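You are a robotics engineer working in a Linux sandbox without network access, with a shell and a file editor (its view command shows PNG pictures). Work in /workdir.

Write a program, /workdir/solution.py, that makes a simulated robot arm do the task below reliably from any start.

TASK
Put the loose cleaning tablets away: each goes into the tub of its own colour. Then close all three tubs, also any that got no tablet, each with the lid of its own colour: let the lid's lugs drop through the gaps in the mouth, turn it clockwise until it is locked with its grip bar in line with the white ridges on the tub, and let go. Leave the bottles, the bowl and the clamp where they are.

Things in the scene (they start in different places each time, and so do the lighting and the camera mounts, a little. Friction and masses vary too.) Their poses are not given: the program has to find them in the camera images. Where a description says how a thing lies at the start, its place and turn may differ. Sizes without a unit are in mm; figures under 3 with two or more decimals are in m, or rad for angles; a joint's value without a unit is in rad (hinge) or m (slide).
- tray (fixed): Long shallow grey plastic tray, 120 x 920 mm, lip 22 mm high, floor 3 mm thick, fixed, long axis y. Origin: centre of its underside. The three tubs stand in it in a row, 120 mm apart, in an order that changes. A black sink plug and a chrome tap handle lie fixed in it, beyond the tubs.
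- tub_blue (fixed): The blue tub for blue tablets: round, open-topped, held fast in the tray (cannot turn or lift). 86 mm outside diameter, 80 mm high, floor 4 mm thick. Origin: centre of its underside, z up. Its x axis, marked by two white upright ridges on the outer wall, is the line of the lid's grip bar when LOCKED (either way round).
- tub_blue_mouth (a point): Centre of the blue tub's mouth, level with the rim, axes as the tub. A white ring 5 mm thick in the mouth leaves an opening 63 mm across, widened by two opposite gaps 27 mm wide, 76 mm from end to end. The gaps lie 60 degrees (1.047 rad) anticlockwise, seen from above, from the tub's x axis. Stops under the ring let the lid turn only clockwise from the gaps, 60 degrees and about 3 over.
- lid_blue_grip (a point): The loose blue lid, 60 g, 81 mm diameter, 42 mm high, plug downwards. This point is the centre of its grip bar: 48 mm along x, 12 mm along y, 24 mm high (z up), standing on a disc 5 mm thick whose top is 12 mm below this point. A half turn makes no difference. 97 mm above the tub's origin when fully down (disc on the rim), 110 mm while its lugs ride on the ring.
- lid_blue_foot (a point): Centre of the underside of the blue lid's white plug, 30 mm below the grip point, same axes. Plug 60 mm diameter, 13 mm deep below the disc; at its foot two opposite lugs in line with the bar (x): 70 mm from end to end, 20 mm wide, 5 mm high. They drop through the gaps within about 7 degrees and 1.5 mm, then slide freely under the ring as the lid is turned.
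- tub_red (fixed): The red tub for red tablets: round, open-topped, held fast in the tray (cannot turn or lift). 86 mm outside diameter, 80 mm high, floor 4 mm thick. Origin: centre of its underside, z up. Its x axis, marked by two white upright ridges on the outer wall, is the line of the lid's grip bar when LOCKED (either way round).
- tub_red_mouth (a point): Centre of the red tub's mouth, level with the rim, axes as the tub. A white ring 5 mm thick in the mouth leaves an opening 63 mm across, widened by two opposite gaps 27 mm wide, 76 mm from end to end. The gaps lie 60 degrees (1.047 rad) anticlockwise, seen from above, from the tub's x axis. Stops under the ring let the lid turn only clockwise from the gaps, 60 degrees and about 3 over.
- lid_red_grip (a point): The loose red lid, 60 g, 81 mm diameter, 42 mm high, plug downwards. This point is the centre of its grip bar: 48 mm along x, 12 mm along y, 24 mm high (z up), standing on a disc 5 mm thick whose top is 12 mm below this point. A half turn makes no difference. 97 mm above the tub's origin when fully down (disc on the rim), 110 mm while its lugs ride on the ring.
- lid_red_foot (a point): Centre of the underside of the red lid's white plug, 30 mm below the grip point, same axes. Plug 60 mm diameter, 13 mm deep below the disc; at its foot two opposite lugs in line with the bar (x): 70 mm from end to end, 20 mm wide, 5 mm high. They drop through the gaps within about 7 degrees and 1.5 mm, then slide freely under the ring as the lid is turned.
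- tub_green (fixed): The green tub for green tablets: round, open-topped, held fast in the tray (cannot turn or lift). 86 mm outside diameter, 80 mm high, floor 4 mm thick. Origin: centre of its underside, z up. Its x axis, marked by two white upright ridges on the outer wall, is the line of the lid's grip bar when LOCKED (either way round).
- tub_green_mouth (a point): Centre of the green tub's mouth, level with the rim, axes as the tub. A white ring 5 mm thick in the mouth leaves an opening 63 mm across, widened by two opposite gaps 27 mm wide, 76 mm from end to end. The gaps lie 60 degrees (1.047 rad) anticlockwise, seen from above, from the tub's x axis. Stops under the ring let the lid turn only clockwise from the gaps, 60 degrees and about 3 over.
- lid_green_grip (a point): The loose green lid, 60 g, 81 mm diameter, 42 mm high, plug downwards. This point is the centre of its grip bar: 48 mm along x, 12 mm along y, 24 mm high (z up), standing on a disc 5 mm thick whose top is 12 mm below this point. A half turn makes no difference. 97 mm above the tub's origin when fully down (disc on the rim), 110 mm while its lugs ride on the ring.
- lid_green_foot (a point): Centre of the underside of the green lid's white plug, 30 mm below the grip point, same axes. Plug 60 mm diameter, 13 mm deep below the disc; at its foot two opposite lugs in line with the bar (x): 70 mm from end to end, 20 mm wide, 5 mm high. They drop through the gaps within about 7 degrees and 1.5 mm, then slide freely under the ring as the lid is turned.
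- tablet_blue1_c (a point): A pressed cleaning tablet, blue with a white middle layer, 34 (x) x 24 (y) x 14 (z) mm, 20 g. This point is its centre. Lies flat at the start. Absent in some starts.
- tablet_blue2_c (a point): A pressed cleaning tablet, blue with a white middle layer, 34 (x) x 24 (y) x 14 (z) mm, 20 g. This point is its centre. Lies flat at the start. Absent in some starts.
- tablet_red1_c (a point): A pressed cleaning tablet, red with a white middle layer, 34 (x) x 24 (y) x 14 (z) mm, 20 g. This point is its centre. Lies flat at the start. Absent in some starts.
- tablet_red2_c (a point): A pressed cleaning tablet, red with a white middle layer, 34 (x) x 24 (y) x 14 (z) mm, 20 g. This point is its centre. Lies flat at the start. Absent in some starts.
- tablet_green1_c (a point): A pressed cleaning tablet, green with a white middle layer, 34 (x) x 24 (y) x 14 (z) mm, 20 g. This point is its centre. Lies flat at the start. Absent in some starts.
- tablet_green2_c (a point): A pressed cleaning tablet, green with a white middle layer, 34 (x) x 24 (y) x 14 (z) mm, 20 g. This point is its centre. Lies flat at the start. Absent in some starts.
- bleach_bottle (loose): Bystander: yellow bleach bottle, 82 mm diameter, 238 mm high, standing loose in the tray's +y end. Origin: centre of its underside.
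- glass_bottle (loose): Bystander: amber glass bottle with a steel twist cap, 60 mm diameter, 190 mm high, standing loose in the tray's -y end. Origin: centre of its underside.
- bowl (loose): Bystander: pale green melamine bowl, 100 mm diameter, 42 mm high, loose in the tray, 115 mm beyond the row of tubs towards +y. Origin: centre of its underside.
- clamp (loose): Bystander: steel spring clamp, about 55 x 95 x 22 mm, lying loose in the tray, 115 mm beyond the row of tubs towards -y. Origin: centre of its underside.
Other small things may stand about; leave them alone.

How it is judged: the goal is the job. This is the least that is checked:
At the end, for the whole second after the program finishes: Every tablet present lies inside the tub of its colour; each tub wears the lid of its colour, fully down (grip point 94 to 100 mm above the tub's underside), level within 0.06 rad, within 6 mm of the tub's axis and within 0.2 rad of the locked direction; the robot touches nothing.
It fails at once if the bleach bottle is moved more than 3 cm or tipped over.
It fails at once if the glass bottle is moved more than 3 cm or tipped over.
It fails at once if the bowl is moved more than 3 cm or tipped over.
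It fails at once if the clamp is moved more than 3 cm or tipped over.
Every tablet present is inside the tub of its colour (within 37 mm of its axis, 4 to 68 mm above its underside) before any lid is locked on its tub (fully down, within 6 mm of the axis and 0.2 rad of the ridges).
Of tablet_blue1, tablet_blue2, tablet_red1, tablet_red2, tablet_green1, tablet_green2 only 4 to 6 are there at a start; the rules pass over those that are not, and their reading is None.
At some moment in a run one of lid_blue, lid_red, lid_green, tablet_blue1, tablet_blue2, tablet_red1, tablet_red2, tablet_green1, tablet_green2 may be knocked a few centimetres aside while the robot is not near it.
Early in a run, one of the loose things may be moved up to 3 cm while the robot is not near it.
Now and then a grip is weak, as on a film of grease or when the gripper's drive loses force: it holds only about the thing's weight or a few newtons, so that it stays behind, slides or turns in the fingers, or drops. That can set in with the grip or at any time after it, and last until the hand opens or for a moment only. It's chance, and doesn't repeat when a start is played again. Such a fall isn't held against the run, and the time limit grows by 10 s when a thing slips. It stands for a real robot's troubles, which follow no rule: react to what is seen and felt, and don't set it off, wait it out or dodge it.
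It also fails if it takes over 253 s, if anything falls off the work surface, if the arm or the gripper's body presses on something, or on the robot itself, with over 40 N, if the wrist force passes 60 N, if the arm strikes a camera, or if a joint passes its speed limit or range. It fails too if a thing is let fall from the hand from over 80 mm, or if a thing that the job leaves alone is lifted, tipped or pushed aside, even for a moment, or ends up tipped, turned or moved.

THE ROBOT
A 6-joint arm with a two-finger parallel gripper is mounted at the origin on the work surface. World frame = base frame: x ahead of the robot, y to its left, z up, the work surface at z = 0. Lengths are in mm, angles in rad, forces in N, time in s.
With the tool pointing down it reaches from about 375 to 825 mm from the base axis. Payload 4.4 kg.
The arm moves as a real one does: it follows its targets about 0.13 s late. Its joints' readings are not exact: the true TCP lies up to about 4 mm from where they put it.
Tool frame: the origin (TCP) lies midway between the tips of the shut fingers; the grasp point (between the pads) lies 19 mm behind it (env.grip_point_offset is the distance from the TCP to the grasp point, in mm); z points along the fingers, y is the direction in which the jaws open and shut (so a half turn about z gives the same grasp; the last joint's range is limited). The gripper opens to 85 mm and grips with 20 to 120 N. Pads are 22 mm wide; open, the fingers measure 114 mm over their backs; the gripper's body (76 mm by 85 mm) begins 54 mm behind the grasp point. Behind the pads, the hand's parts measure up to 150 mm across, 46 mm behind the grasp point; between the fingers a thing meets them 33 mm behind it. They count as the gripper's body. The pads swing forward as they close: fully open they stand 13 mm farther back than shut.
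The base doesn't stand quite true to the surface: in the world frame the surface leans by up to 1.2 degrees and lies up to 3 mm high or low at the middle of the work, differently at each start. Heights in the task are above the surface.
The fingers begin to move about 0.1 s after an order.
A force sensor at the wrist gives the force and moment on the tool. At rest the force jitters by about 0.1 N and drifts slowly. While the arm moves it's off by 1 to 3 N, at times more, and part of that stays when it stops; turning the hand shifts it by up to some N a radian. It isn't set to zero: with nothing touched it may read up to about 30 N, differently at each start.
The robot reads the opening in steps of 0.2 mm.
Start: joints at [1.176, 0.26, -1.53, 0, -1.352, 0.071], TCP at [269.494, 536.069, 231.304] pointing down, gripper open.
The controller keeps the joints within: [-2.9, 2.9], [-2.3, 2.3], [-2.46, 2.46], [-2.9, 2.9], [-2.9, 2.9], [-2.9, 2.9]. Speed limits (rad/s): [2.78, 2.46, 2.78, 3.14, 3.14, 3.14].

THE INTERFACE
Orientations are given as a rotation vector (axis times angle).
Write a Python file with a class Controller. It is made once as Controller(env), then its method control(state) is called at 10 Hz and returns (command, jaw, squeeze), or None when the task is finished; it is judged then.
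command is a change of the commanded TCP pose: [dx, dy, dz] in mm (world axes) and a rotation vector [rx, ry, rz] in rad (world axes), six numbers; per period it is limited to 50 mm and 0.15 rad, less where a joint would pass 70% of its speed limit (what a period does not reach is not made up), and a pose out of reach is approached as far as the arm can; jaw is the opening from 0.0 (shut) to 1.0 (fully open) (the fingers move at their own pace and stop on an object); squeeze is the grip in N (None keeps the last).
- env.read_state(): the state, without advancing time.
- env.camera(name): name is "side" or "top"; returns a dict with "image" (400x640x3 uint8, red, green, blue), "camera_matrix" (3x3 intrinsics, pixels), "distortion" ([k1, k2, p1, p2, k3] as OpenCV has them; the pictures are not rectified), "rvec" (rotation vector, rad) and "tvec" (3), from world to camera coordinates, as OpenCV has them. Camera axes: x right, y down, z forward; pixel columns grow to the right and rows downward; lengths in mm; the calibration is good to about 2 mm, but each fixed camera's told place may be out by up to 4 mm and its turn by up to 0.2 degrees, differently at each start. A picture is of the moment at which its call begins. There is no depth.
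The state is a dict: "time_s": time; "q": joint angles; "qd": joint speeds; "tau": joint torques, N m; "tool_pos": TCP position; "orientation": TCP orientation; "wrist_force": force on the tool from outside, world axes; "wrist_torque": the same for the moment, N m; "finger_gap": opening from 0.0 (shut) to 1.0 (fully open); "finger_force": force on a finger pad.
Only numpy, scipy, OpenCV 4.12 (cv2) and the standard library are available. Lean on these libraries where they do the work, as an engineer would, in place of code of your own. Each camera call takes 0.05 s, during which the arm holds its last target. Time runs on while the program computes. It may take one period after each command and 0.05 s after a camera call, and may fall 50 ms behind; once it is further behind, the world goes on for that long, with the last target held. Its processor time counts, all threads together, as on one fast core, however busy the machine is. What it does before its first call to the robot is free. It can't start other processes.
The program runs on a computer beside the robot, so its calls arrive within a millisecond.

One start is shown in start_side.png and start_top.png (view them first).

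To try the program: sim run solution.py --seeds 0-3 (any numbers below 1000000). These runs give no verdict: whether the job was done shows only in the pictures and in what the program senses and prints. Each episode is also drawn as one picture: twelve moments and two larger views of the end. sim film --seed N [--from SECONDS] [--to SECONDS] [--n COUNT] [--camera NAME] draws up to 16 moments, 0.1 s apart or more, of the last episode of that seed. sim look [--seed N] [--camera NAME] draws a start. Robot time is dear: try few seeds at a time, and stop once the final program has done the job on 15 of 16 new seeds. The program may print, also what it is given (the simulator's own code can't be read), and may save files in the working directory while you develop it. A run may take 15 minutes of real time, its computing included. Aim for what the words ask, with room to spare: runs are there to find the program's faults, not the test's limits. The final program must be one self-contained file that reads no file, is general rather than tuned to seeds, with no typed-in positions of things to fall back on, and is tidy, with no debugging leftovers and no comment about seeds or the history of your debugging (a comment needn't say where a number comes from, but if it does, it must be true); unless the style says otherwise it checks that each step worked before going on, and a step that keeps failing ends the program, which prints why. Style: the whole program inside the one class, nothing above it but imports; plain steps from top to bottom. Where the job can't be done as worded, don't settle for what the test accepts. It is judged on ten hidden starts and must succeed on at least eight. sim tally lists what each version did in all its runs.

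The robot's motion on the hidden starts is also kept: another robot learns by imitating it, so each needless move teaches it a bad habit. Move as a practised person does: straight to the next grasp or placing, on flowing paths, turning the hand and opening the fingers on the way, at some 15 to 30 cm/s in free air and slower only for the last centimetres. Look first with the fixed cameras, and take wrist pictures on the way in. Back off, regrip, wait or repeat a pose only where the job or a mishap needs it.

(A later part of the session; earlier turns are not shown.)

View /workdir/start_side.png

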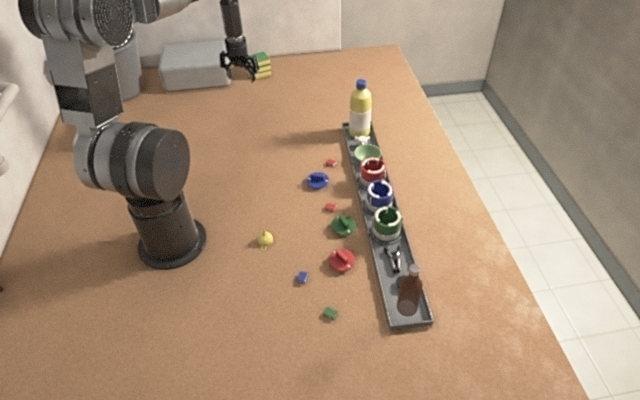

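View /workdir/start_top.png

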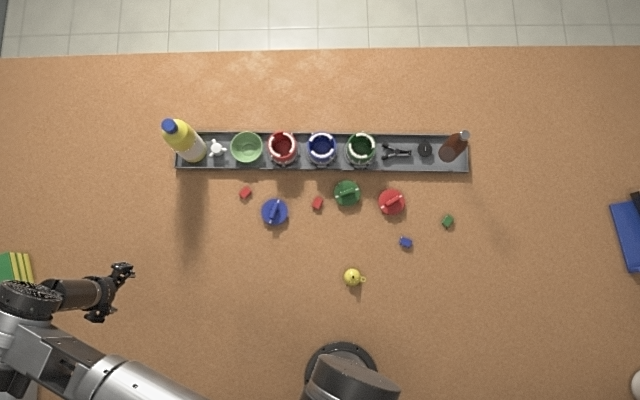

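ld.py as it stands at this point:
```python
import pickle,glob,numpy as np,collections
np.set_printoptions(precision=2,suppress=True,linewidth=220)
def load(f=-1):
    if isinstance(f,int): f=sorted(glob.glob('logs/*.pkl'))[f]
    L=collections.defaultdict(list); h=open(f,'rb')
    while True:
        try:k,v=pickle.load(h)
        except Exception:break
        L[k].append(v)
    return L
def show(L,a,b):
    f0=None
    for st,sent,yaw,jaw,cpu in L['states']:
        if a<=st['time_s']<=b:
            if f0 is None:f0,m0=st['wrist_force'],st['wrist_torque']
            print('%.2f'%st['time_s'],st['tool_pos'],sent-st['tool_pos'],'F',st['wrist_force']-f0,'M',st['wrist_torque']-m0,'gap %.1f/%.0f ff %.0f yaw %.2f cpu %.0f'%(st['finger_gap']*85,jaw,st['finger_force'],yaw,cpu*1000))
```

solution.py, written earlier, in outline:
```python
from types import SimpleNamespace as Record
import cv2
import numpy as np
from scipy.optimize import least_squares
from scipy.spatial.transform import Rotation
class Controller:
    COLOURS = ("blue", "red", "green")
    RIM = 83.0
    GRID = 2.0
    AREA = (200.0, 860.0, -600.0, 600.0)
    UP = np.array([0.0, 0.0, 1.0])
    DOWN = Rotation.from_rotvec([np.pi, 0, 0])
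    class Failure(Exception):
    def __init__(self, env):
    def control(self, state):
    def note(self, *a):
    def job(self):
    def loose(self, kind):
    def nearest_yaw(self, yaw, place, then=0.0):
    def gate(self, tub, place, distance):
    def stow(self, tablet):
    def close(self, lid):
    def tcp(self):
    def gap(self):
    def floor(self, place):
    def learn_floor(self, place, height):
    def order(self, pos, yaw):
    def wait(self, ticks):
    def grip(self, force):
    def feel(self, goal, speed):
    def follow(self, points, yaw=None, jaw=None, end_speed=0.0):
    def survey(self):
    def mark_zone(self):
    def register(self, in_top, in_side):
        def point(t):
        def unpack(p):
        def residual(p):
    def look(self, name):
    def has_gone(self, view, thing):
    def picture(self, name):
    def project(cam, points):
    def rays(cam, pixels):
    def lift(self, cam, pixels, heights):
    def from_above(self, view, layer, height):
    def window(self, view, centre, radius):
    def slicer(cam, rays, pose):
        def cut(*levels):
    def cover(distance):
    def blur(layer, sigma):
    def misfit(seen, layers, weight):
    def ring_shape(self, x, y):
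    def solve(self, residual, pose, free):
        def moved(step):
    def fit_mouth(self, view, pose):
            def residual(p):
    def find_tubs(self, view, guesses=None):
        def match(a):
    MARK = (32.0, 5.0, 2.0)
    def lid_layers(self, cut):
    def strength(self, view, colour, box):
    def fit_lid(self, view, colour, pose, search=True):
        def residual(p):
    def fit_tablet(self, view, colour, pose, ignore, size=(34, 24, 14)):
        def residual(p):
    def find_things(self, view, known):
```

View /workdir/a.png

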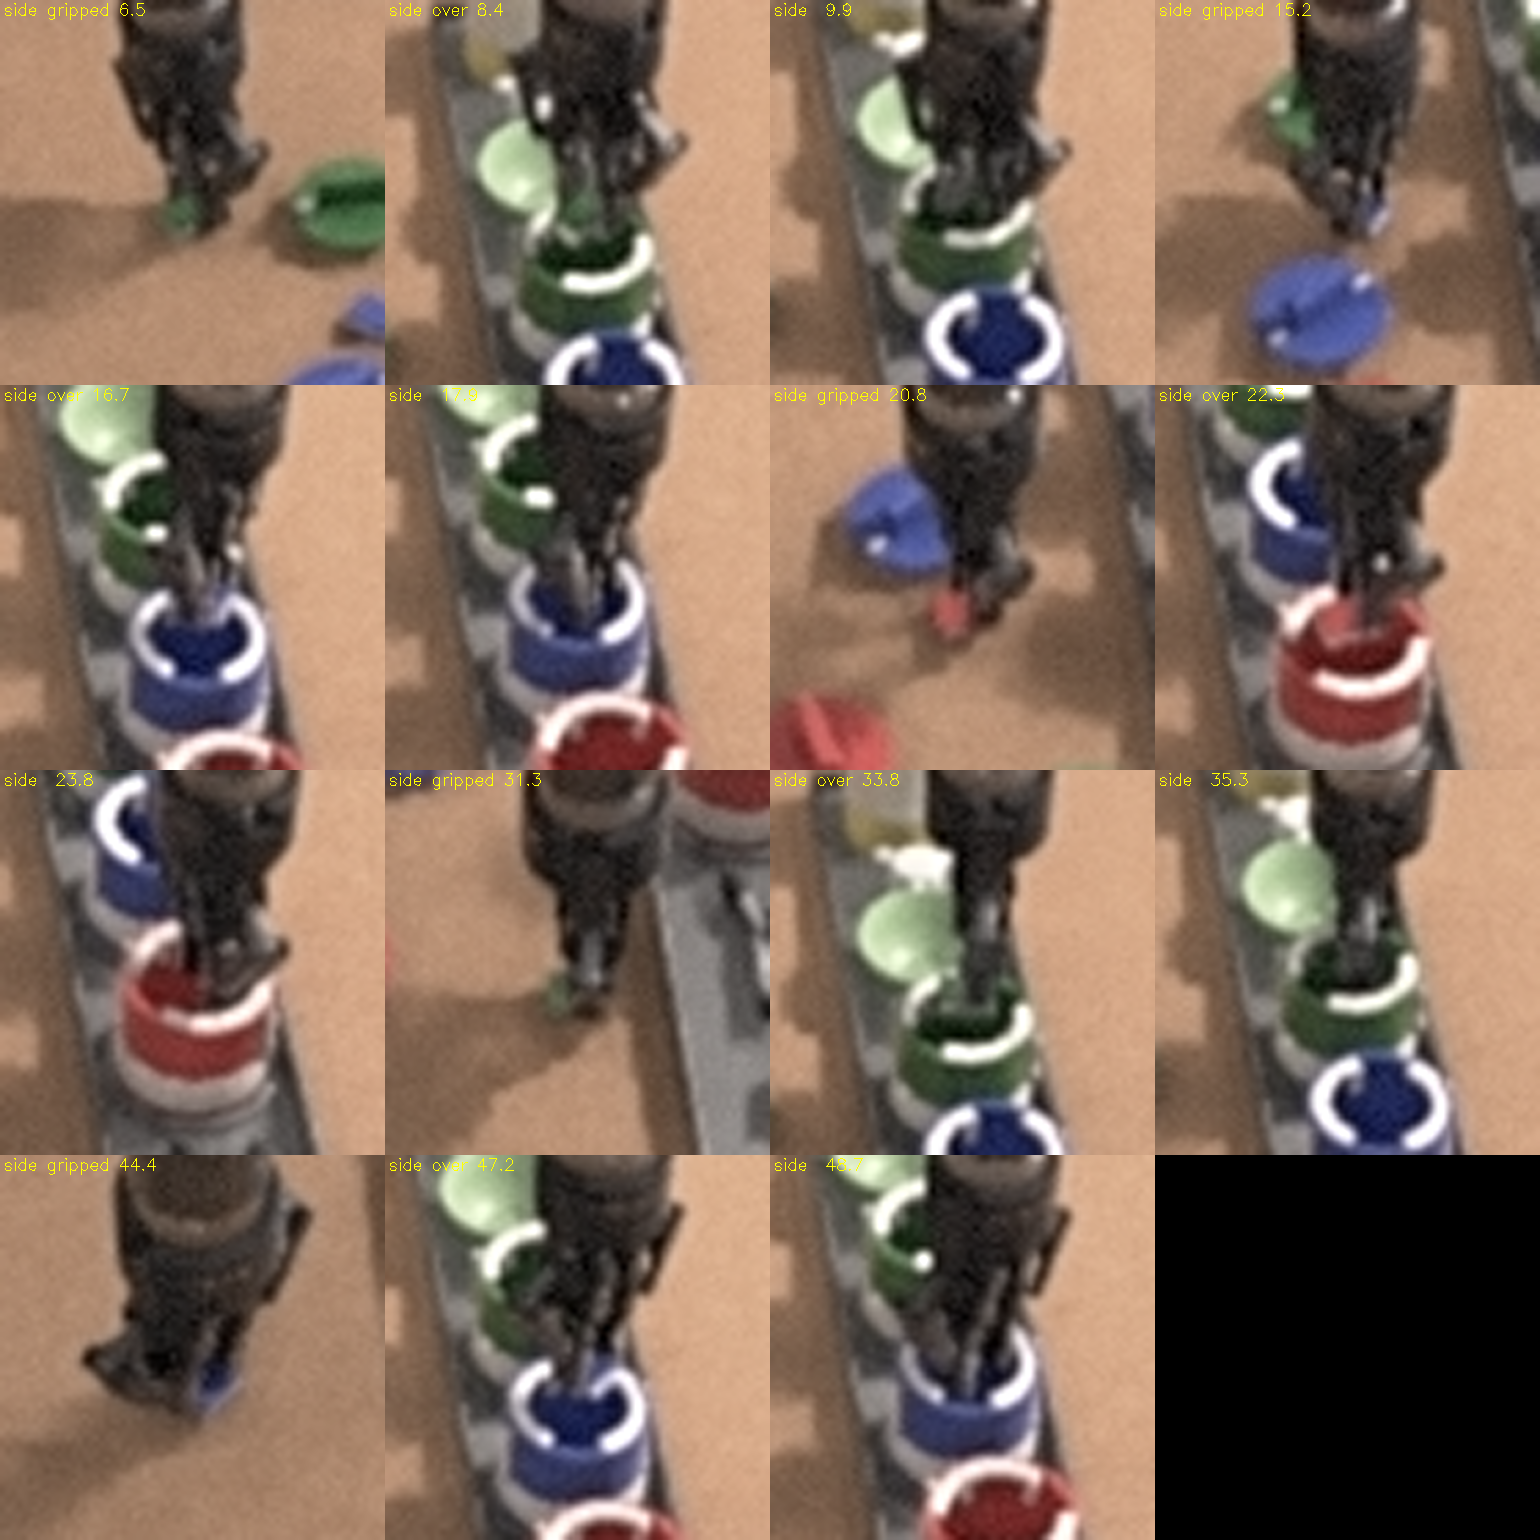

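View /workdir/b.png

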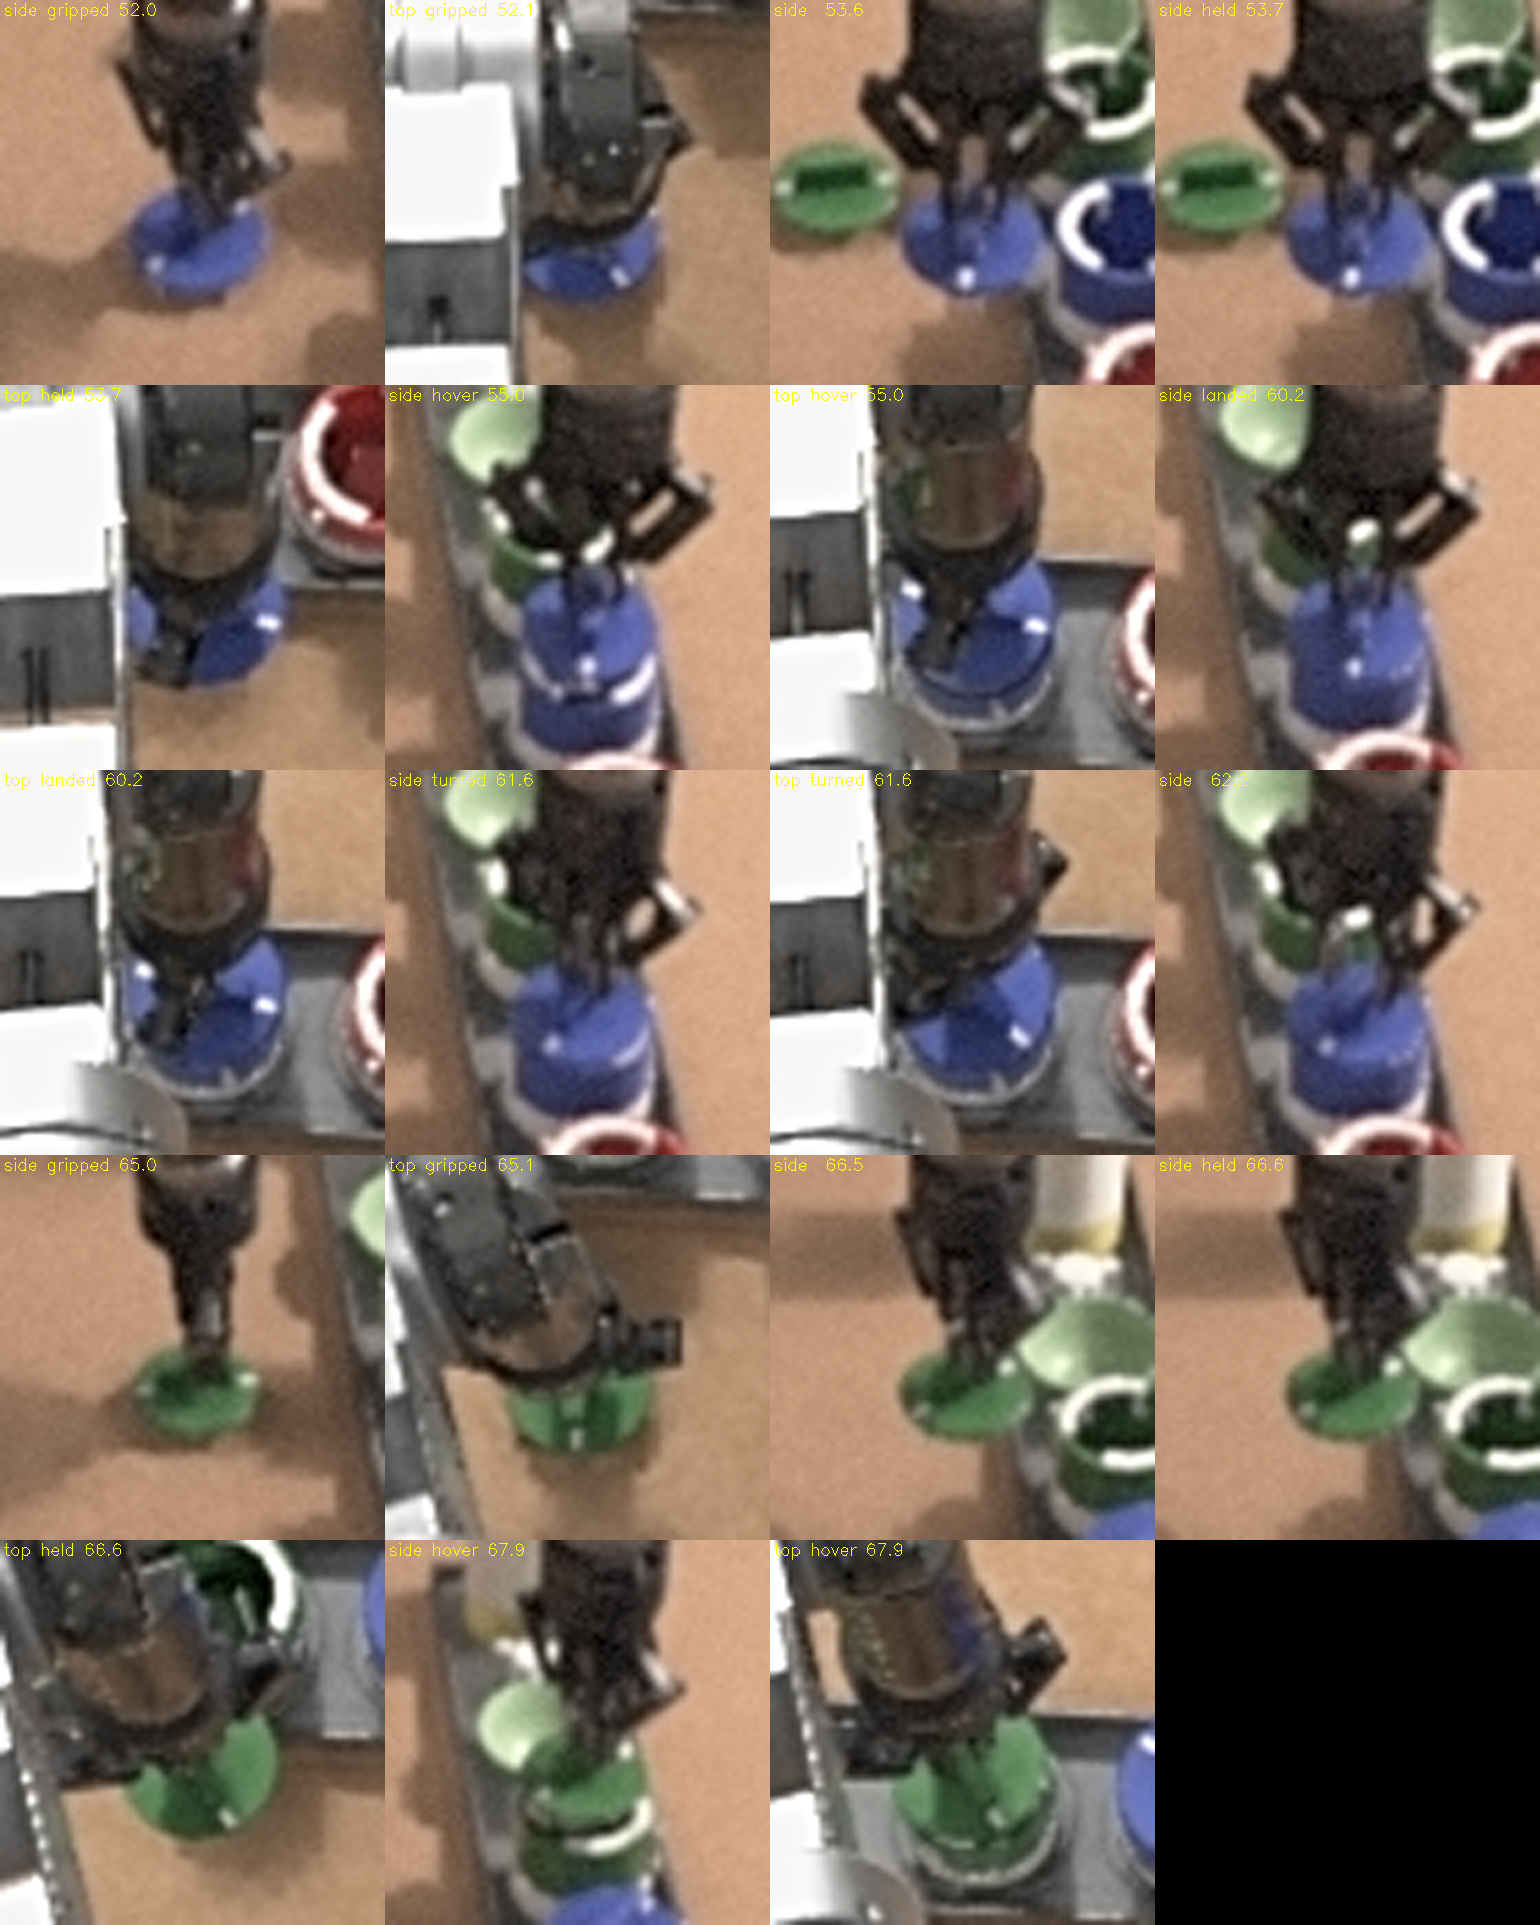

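```bash
cd /workdir; cat > t2.py <<'E'
from ld import *
import cv2,sys
from solution import *
L=load(-1); lean,org,cams,tubs=L['cal'][0]
cur={}
c=Controller(Record(camera=lambda n:cur['d'],read_state=lambda:cur['st'])); c.cameras=cams;c.lean=lean;c.origin=org
def back(g): return 57*(1-np.sqrt(1-(max(g/2-5,0)/57)**2))*13/14.1
def hand(cut,g):
    x,y=cut(*(back(g)+np.arange(0,37,3.)))
    pads=c.cover(np.maximum(np.abs(x)-11,np.abs(np.abs(y)-g/2-3.7)-3.7))
    h=np.arange(18,110,5.)
    x,y=cut(*(h+back(g)*(h<60)))
    w=np.interp(h,[18,38,62,80,110],[g/2+14,g/2+22,64+g/8,50,45])[:,None,None]; d=np.interp(h,[18,40,68,73],[13,19,20,40])[:,None,None]
    inner=np.interp(h,[18,40,52],[g/2,g/2,-5])[:,None,None]
    up=c.cover(np.maximum(np.maximum(np.abs(x)-d,np.abs(y)-w),inner-np.abs(y)))
    return pads,up
T=[]
for n,st,d,tag in L['shots']:
    if st['time_s']>1 and not(tag=='gripped' and st['time_s']<50): continue
    cur.update(d=d,st=st); v=c.picture(n); p=c.tcp(); g=c.gap()
    xa=(lean.inv()*Rotation.from_rotvec(st['orientation'])).apply([1,0,0]); pose=np.array([*p,np.arctan2(xa[1],xa[0]),0,0])
    box,rays=c.window(v,p+[0,0,15],g/2+40)
    I=d['image'].max(2).astype(np.float32); tab=np.median(I)
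    I=I[box]/tab; bg=np.maximum(cv2.dilate(I,np.ones((5,5))),0.5)
    dark=np.clip((0.93*bg-I)/(0.93*bg-0.22),0,1)
    free=[0,1]
    def res(q,w=None):
        pads,up=hand(c.slicer(v.cam,rays,q),g)
        return ((c.blur(pads,.55)-dark)*W).ravel()
    best=None
    pads,up=hand(c.slicer(v.cam,rays,pose),g)
    W=(cv2.dilate(pads,np.ones((5,5)))>.3)*(c.blur(up,.6)<.15)
    sc=np.array([[np.sum(W*(np.roll(dark,(-i,-j),(0,1))-c.blur(pads,.55))**2) for j in range(-4,5)] for i in range(-4,5)])
    i,j=np.array(np.unravel_index(sc.argmin(),sc.shape))-4
    q=pose.copy(); q[:3]=c.lift(v.cam,c.project(v.cam,[p])+[j,i],p[2])[0]; W=np.roll(W,(i,j),(0,1))
    q,cost=c.solve(res,q,free)
    print(n,'%.1f'%st['time_s'],q[:2]-p[:2],W.sum(),np.sqrt(np.mean(res(q)[W.ravel()>0]**2)))
    pads,up=hand(c.slicer(v.cam,rays,q),g)
    R=lambda a:cv2.resize(a,(300,300),interpolation=cv2.INTER_NEAREST)
    T.append(np.vstack([R(d['image'][box][...,::-1]),R((np.dstack([dark]*3)*255).astype(np.uint8)),R((np.dstack([up,W*.4,pads])*255).astype(np.uint8))]))
cv2.imwrite('a.png',np.vstack([np.hstack(T[:6]),np.hstack(T[6:12])]))
E
python3 t2.py
```

View /workdir/a.png

```text
top 0.0 [10.7  11.66] 16 0.00988172826030376
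side 0.1 [ 3.28 15.18] 121 0.20860554974814105
side 6.5 [2.7  5.58] 81 0.20449599578500677
top 6.5 [12.02 12.19] 0 nan
side 15.2 [3.34 4.25] 64 0.18516594950359483
top 15.3 [12.38 12.19] 0 nan
side 20.8 [ 6.28 -1.  ] 30 0.162996310590532
top 20.8 [12.26 11.84] 0 nan
side 31.3 [-15.05  -8.3 ] 6 0.02057621085954967
top 31.4 [12.44 11.74] 0 nan
side 44.4 [ 9.88 -4.67] 9 0.00934684594924762
top 44.4 [-12.07   9.89] 4 1.713766112145076e-05
numpy/_core/fromnumeric.py:3860: RuntimeWarning: Mean of empty slice.
  return _methods._mean(a, axis=axis, dtype=dtype,
numpy/_core/_methods.py:144: RuntimeWarning: invalid value encountered in scalar divide
  ret = ret.dtype.type(ret / rcount)
```

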